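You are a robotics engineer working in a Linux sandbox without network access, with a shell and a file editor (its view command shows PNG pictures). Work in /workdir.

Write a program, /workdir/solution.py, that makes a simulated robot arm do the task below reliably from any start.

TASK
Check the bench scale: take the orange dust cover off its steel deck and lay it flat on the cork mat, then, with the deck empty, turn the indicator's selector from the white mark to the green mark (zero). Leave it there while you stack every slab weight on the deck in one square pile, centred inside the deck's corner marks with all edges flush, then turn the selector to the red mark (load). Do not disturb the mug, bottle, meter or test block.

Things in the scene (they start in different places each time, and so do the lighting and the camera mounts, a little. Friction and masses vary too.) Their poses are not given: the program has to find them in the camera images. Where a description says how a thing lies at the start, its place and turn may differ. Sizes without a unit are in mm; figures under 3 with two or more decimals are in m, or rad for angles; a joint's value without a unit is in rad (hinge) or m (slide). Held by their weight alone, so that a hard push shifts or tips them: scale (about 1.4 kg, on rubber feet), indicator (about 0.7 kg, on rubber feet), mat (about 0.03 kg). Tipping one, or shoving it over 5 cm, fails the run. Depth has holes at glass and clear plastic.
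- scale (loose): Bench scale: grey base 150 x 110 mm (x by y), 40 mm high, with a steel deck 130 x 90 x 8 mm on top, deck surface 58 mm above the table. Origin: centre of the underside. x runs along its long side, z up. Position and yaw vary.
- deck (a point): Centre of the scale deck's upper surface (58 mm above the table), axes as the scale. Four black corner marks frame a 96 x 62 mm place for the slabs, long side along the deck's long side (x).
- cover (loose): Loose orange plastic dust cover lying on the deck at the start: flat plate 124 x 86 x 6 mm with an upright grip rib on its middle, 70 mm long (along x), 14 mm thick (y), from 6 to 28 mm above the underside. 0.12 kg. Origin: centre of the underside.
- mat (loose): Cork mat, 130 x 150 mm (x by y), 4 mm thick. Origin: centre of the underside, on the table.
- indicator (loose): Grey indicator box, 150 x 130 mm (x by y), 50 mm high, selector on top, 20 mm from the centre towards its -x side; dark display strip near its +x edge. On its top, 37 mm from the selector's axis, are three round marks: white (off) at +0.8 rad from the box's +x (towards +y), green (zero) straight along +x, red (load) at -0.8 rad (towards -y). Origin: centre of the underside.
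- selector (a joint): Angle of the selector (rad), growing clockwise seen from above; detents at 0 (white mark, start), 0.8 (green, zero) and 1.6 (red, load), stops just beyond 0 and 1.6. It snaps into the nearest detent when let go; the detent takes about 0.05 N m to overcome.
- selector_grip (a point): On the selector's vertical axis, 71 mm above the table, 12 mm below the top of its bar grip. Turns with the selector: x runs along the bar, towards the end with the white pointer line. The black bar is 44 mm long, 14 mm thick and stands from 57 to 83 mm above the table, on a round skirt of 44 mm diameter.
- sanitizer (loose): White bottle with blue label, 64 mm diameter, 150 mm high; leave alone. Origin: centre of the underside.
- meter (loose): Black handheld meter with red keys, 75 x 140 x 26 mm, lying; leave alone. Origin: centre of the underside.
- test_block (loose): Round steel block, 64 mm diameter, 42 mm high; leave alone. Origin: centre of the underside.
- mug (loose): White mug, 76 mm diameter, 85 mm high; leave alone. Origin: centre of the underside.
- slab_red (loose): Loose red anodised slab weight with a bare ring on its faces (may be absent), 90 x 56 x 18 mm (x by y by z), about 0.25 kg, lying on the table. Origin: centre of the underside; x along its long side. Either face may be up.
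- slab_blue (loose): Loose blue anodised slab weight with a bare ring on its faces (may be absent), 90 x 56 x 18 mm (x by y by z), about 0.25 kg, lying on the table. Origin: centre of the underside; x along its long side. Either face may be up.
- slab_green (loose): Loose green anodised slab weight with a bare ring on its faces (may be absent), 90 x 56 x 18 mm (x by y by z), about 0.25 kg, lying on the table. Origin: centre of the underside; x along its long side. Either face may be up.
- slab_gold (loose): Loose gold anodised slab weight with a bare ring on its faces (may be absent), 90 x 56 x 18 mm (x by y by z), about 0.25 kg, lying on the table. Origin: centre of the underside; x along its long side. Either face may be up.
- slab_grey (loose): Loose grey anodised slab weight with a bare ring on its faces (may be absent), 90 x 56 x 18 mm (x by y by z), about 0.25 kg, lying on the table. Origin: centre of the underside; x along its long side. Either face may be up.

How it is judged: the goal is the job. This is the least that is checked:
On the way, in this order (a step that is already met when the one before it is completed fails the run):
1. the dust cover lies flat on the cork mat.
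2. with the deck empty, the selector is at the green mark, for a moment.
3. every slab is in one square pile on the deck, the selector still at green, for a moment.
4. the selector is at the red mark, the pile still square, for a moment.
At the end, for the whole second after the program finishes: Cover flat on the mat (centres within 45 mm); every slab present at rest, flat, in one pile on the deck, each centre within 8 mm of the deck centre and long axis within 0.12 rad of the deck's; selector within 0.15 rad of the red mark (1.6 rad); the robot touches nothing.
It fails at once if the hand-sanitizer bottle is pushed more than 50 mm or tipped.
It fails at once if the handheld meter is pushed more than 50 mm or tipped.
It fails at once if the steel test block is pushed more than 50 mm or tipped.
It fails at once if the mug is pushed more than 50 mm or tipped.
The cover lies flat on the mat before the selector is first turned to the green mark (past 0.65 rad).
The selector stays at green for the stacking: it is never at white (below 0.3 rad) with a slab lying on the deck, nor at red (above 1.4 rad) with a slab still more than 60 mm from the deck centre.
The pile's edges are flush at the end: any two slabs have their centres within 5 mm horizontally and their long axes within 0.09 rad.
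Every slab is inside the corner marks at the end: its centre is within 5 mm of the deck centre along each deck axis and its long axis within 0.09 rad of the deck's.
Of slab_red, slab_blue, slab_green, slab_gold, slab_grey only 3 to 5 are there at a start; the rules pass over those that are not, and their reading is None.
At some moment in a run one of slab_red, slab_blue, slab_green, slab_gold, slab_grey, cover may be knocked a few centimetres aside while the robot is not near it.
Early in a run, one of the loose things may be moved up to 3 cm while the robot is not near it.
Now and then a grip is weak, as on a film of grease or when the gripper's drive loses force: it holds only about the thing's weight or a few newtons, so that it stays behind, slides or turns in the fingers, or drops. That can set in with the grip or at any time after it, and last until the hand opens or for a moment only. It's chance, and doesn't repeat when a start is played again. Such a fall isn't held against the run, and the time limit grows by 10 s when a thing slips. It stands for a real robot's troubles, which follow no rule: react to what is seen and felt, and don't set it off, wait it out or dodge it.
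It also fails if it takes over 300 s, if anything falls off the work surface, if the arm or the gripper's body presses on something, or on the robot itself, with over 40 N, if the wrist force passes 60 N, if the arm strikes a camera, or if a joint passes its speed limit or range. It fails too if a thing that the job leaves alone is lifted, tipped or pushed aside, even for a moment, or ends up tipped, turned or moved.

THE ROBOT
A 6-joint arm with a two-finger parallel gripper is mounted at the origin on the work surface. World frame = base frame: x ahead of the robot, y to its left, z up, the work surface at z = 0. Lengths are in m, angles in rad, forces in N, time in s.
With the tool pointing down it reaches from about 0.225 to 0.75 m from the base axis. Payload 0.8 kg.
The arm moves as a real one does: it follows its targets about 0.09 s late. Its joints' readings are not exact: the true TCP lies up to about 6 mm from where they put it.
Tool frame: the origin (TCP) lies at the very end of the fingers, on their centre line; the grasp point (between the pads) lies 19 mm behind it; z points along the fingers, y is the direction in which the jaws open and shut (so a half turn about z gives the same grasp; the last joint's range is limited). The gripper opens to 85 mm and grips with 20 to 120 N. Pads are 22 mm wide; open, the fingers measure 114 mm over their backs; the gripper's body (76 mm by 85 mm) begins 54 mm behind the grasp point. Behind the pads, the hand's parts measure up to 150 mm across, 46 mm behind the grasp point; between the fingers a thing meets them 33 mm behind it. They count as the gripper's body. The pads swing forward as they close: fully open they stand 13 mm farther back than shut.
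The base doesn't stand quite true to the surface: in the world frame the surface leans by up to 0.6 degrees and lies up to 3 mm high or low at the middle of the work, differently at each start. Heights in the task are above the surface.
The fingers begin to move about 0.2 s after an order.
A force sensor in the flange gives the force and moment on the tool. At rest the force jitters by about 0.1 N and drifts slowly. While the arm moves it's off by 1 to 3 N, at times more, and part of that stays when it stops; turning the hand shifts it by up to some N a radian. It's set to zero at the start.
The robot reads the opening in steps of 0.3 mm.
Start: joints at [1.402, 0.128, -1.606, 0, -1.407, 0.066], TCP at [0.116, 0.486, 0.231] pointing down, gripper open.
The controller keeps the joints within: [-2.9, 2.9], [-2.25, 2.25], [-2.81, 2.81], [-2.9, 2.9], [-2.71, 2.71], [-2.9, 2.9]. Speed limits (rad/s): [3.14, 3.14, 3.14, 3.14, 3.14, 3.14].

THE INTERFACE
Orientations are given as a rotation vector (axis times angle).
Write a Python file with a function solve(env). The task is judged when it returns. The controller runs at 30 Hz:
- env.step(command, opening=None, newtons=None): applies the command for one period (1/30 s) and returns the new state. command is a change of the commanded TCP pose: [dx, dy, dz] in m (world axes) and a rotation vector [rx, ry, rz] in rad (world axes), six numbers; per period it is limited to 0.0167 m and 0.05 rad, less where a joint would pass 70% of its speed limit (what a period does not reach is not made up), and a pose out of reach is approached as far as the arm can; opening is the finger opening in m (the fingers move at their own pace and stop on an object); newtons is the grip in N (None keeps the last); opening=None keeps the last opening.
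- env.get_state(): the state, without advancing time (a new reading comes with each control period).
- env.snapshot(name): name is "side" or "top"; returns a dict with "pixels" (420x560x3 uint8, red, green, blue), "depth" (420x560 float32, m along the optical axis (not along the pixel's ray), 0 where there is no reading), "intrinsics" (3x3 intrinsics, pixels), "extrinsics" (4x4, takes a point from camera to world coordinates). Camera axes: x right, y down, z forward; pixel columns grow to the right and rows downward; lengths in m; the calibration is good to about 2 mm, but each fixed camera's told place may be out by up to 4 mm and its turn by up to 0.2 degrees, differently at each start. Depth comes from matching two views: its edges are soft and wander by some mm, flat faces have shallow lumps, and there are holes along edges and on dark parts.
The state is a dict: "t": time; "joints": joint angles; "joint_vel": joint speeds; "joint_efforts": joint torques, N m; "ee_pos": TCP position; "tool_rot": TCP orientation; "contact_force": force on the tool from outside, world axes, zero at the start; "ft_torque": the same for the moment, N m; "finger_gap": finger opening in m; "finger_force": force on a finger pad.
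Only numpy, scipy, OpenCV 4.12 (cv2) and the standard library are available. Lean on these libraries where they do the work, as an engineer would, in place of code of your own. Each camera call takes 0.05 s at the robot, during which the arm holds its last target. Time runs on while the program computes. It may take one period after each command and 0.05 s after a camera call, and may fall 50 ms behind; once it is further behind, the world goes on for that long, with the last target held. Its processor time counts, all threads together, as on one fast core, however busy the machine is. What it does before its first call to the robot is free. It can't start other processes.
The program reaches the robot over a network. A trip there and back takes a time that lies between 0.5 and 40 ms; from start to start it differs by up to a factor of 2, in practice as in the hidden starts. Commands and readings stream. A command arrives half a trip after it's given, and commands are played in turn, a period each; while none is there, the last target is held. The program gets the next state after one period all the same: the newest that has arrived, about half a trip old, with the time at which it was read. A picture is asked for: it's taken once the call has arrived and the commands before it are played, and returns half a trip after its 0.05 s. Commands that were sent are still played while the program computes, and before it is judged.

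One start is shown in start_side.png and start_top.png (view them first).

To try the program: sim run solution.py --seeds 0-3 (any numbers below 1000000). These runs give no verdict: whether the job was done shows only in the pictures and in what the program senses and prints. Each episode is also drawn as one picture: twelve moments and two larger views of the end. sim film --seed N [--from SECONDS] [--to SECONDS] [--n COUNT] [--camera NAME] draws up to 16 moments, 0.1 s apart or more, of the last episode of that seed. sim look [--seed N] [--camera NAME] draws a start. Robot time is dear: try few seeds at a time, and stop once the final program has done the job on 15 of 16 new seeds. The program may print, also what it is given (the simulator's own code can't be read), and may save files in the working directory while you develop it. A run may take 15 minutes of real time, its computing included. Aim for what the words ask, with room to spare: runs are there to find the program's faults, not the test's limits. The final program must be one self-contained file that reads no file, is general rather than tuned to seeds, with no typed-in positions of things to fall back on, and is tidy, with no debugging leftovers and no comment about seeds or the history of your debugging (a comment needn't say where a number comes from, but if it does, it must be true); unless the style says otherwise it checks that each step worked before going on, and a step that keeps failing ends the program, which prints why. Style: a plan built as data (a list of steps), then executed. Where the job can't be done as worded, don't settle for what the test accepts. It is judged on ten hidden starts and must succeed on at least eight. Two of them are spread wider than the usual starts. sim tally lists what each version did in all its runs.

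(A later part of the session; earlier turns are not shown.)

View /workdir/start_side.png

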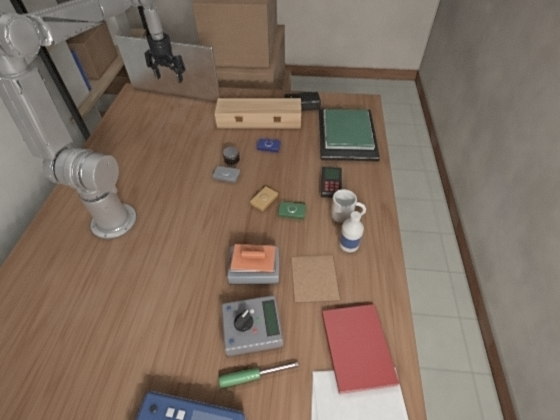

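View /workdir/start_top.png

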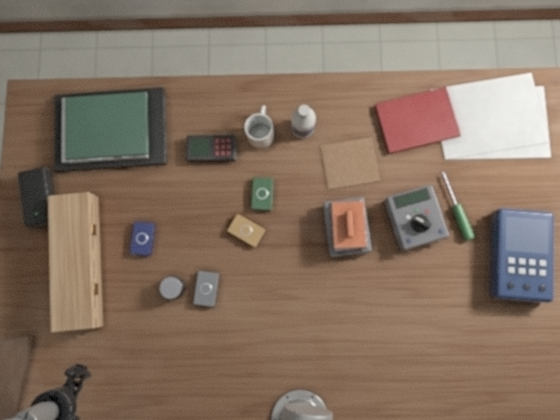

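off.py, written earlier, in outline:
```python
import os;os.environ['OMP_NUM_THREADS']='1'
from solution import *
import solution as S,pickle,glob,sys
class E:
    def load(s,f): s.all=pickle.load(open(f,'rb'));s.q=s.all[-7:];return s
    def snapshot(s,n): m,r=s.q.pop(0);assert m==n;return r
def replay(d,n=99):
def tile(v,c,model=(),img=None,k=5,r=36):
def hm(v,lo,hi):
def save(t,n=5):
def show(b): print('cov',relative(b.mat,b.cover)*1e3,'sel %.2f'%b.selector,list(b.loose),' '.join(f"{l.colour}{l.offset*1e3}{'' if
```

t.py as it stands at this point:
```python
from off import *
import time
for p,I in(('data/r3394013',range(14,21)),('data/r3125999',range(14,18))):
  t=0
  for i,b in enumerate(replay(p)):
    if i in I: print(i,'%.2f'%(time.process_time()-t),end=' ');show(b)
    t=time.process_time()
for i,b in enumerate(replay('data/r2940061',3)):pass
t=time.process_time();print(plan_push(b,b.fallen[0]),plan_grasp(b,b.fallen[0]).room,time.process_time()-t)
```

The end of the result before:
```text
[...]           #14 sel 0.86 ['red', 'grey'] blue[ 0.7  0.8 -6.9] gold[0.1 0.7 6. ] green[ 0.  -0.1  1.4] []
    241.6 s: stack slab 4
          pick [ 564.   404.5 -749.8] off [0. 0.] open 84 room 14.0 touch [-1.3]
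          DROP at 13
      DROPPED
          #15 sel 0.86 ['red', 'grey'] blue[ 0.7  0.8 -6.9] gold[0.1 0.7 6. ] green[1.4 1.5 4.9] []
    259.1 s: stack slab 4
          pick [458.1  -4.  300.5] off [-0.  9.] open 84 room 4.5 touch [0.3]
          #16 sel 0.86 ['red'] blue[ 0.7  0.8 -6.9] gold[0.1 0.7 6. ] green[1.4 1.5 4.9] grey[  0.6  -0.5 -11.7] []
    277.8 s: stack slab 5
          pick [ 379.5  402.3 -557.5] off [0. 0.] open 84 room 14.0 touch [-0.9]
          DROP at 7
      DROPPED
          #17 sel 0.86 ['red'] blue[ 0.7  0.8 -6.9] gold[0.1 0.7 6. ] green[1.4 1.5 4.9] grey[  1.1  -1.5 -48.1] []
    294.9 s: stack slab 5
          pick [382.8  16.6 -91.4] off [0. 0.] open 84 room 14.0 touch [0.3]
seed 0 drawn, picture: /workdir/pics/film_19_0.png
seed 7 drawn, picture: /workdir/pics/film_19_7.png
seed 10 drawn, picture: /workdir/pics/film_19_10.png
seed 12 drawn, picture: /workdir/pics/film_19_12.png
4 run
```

```bash
cd /workdir; sim tally | tail -4; cat > t.py <<'E'
from off import *
t=[]
for i,b in enumerate(replay('data/r2940061',4)):pass
s=b.fallen[0];t+=[tile(b.top,[*s.pose[:2],0],r=61,k=3)[2:367,2:367],tile(b.side,[*s.pose[:2],0],r=61,k=3)[2:367,2:367],plan_tile(b,s)]
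for i,b in enumerate(replay('data/r3489653',3)):pass
s=b.loose['gold'];t+=[tile(b.top,[*s.pose[:2],0],r=61,k=3)[2:367,2:367],tile(b.top,[*s.pose[:2],0],img=hm(b.top,0,.16),r=61,k=3)[2:367,2:367],plan_tile(b,s)]
save(t,3)
_d=Bench._drift;D=[]
def d(*a): r=_d(*a);D.append(r*1e3);return r
Bench._drift=d
for p,I in(('data/r2940061',(11,12)),('data/r3186980',(6,12,13)),('data/r3135463',(9,15,17))):
  for i,b in enumerate(replay(p,max(I)+1)):
    if i in I: print(p,i,D)
    D.clear()
E
python3 t.py
```

View /workdir/pics/o.png

```text
version 4, dev.py: 4 runs, on seeds 1-4; peak wrist force 9 N, highest fall 20 mm, largest shift of a thing to be left alone 0 mm
version 5, drop.py: 4 runs, on seeds 5-8; peak wrist force 10 N, highest fall 103 mm, largest shift of a thing to be left alone 0 mm
version 6, drop.py: 4 runs, on seeds 0,7,10,12; peak wrist force 14 N, highest fall 80 mm, largest shift of a thing to be left alone 13 mm
The program as it stands hasn't run.
green [ 592.5  205.8 -372.2] room -0.008275403339555181 [30.  3.  0.] 0.069
Traceback (most recent call last):
  File "/workdir/t.py", line 4, in <module>
    s=b.fallen[0];t+=[tile(b.top,[*s.pose[:2],0],r=61,k=3)[2:367,2:367],tile(b.side,[*s.pose[:2],0],r=61,k=3)[2:367,2:367],plan_tile(b,s)]
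                                                                                                                           ~~~~~~~~~^^^^^
  File "/workdir/off.py", line 25, in plan_tile
    for p in b.obstacles(s.pose,s.size,s.top): cv2.circle(im,tuple(f(p[:2]).tolist()),2,cv2.applyColorMap(np.uint8([[min(p[2]*2550,255)]]),cv2.COLORMAP_TURBO)[0,0].tolist(),-1)
             ~~~~~~~~~~~^^^^^^^^^^^^^^^^^^^^^
TypeError: Bench.obstacles() takes from 1 to 2 positional arguments but 4 were given
```

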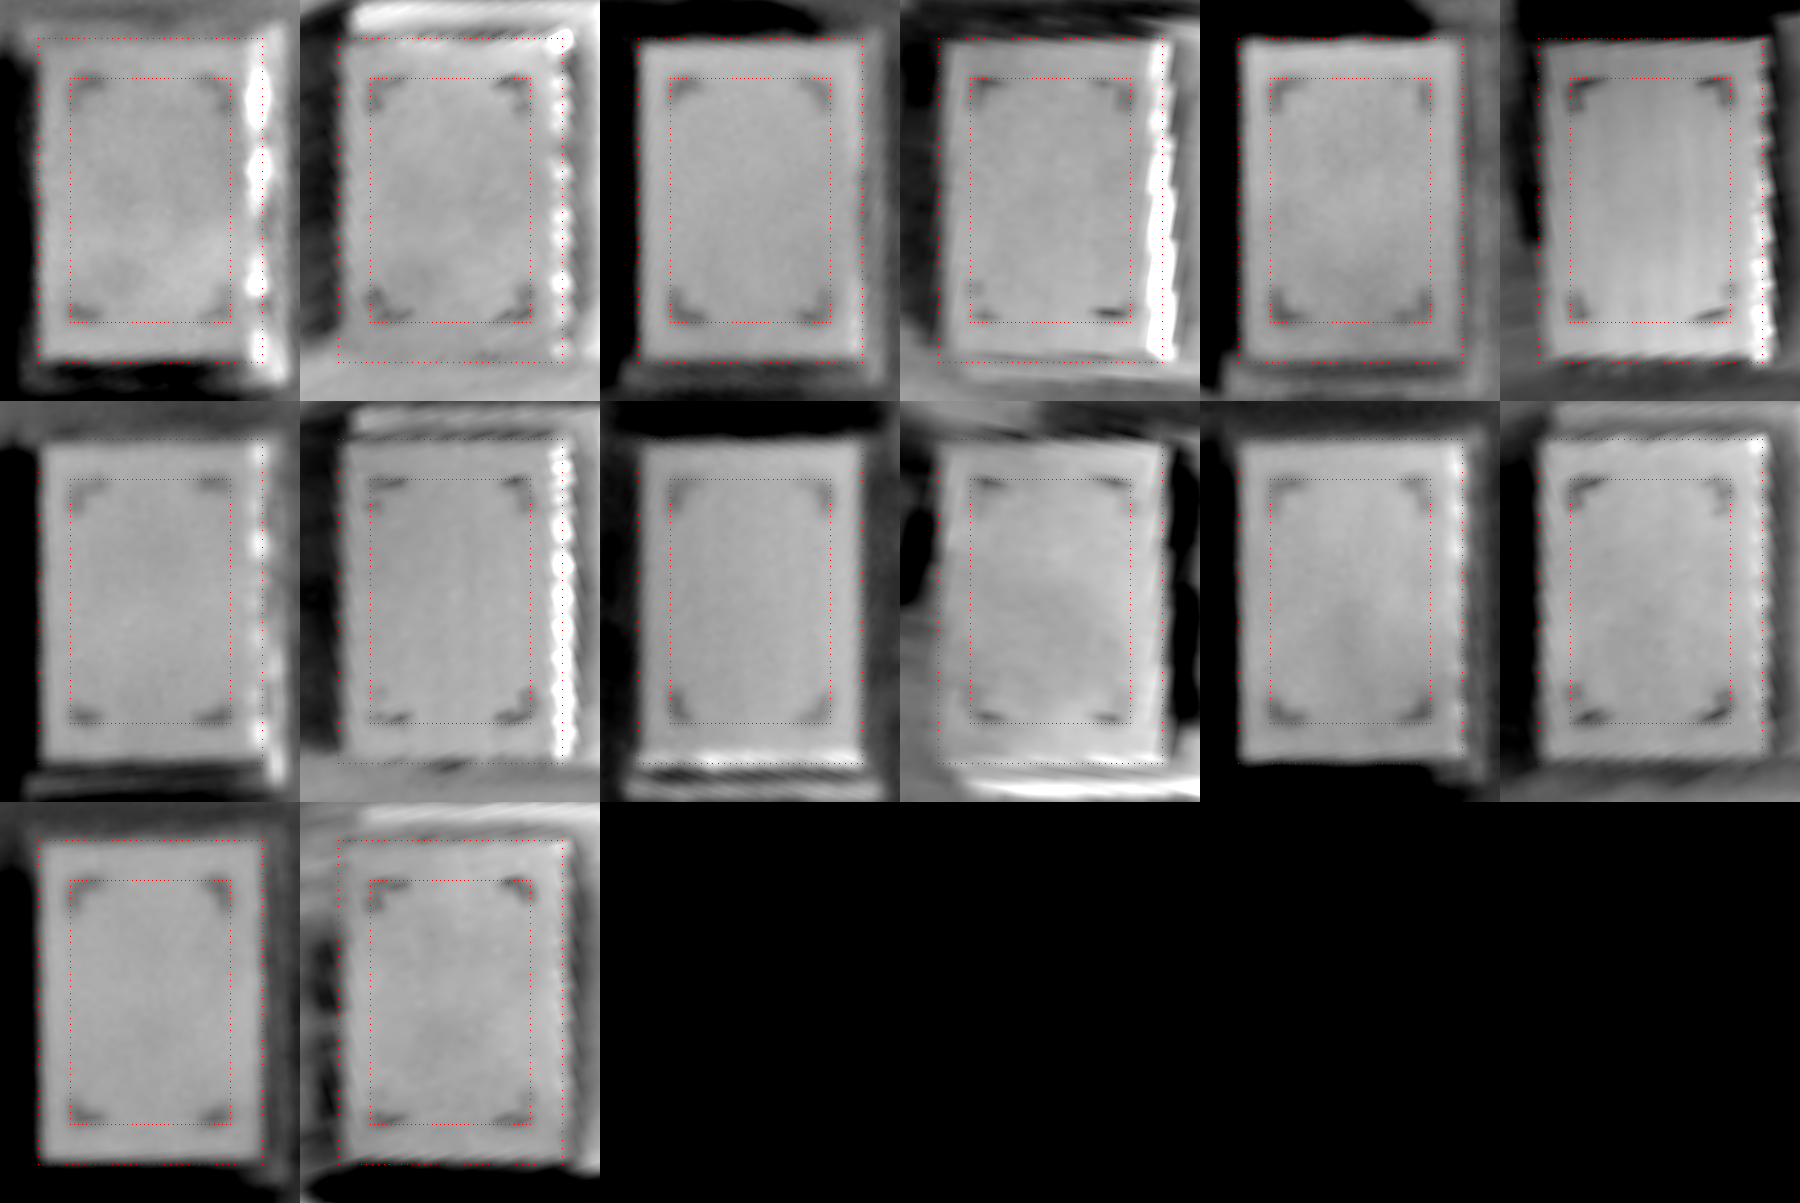

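```bash
cd /workdir; sed -i 's/b.obstacles(s.pose,s.size,s.top)/b.obstacles(s.colour)/' off.py; python3 t.py; cp pics/o.png pics/o1.png; cat > t4.py <<'E'
from off import *
t=[]
for d in sorted(glob.glob('data/r*')):
    F=sorted(glob.glob(d+'/*.pkl'));a,b=[np.mean([r['pixels'] for n,r in pickle.load(open(f,'rb'))[-7:-3]],0) for f in(F[0],F[-1])]
    im=np.clip(a*.5+(b-a)*2+40,0,255).astype('u1')[40:360,80:480,::-1].copy();im=cv2.resize(im,None,fx=1.5,fy=1.5);cv2.putText(im,d,(5,20),0,.6,(255,255,255));t.append(im)
save(t,2)
E
python3 t4.py
```

View /workdir/pics/o1.png

View /workdir/pics/o.png

```text
green [ 592.5  205.8 -372.2] room -0.008275403339555181 [30.  3.  0.] 0.069
gold [ 728.9  -37.8 -735.2] room -0.003828793257389218 [-30.  -9.   0.] 0.08400000000000002
data/r2940061 11 [array([ 0., -4.]), array([0., 0.])]
data/r2940061 12 []
data/r3186980 6 [array([ 40., -16.])]
data/r3186980 12 [array([-2., -4.]), array([-2., -4.])]
data/r3186980 13 []
data/r3135463 9 [array([ 4., -8.])]
data/r3135463 15 [array([0., 0.]), array([0., 0.])]
data/r3135463 17 [array([0., 0.]), array([-2.,  0.]), array([0., 0.])]
```

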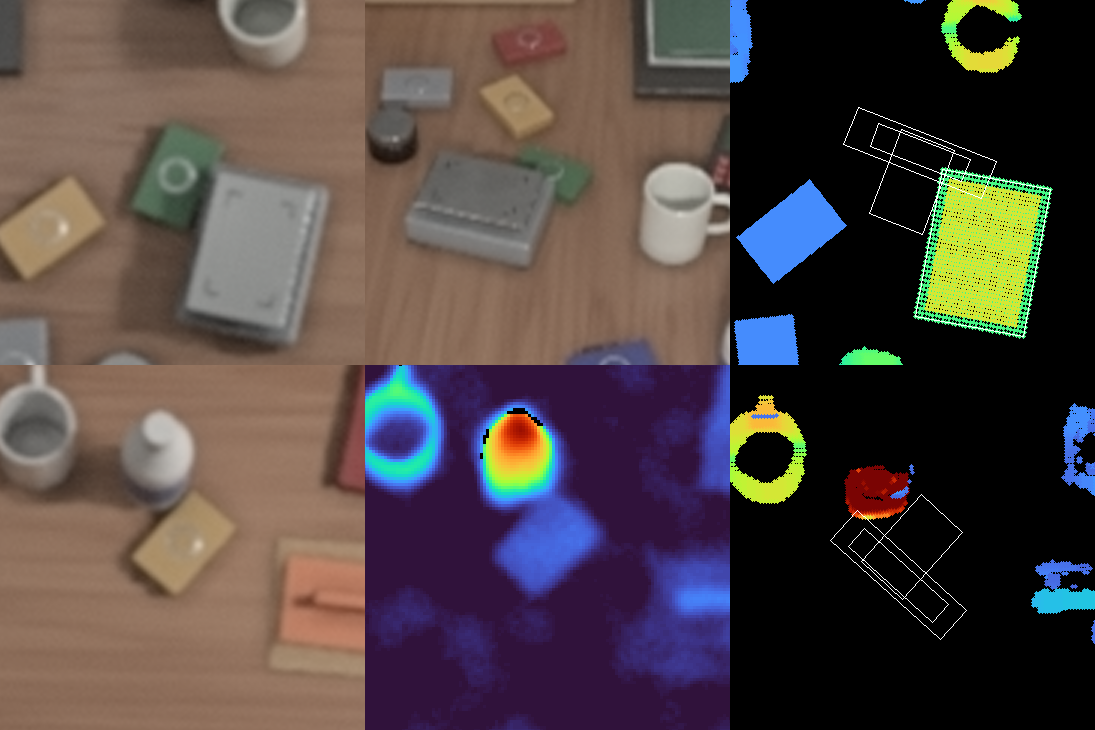

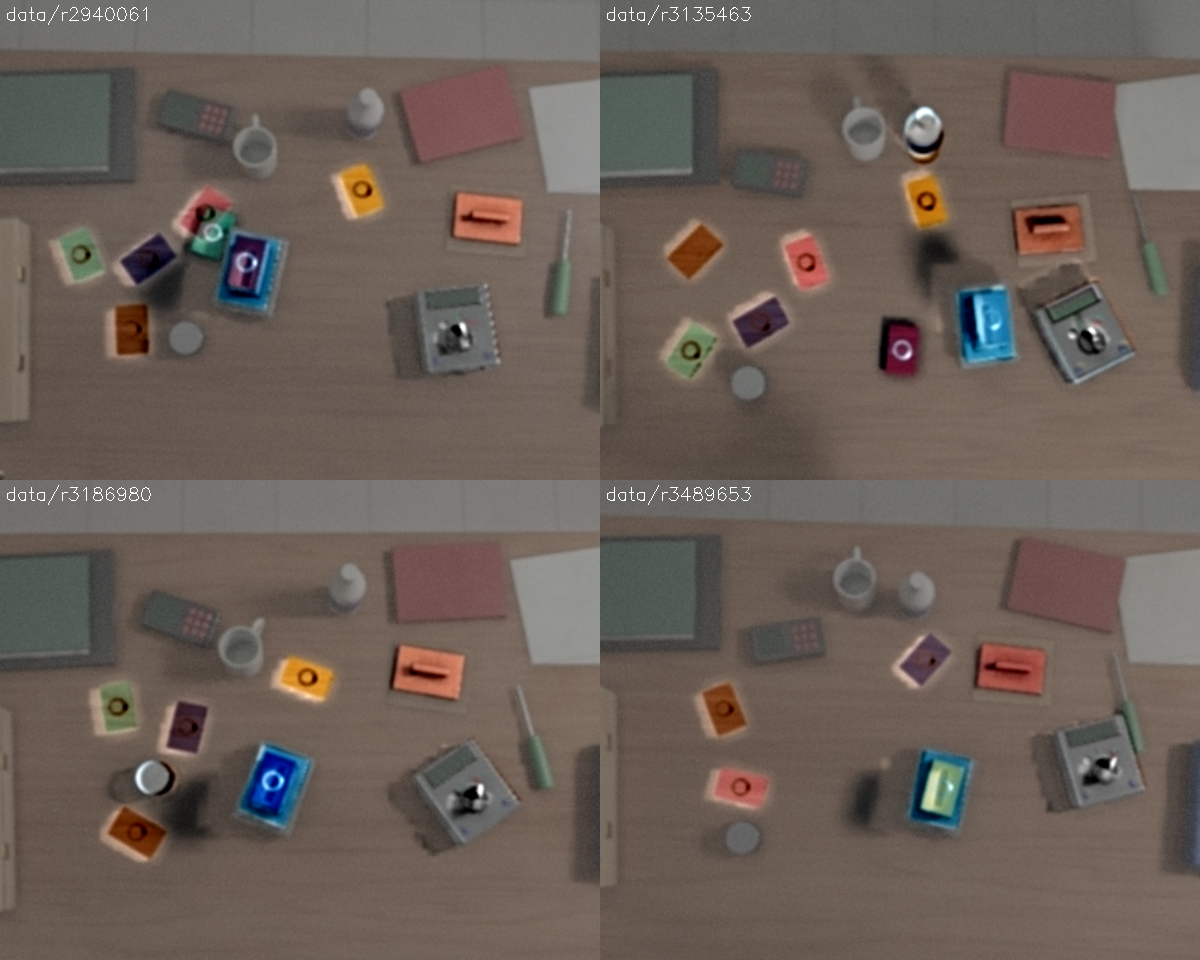

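```bash
cd /workdir; cat > t5.py <<'E'
from off import *
for d,(u,v) in(('data/r3135463',(296,130)),('data/r3186980',(182,238)),('data/r3489653',(296,160))):
    F=sorted(glob.glob(d+'/*.pkl'));I=[np.mean([r['pixels'] for n,r in pickle.load(open(f,'rb'))[-7:-3]],0)[v-14:v+14,u-14:u+14] for f in F]
    print(d,np.array([abs(a-b).mean() for a,b in zip(I,I[1:])]))
E
python3 t5.py; sim film --seed 0 --from 140.5 --to 144.5 --n 12 --camera side
```

```text
data/r3135463 [25.9  0.9  2.8  0.9  0.9  0.8  0.9  0.9  0.9  0.9  0.9  0.9  0.9  0.9  0.9  0.9  1. ]
data/r3186980 [ 1.1  1.1  1.3  1.1  1.1  1.1  1.2  1.1 14.   1.2  3.2  9.6  1.4  1.1  1.1  5.   1.4  2.   1.1]
data/r3489653 [23.9  1.   1.   1.   1.   1.   1.   1.   1.  14.1  1.   1.   1.   1. ]
picture: /workdir/pics/part_1_0.png
```

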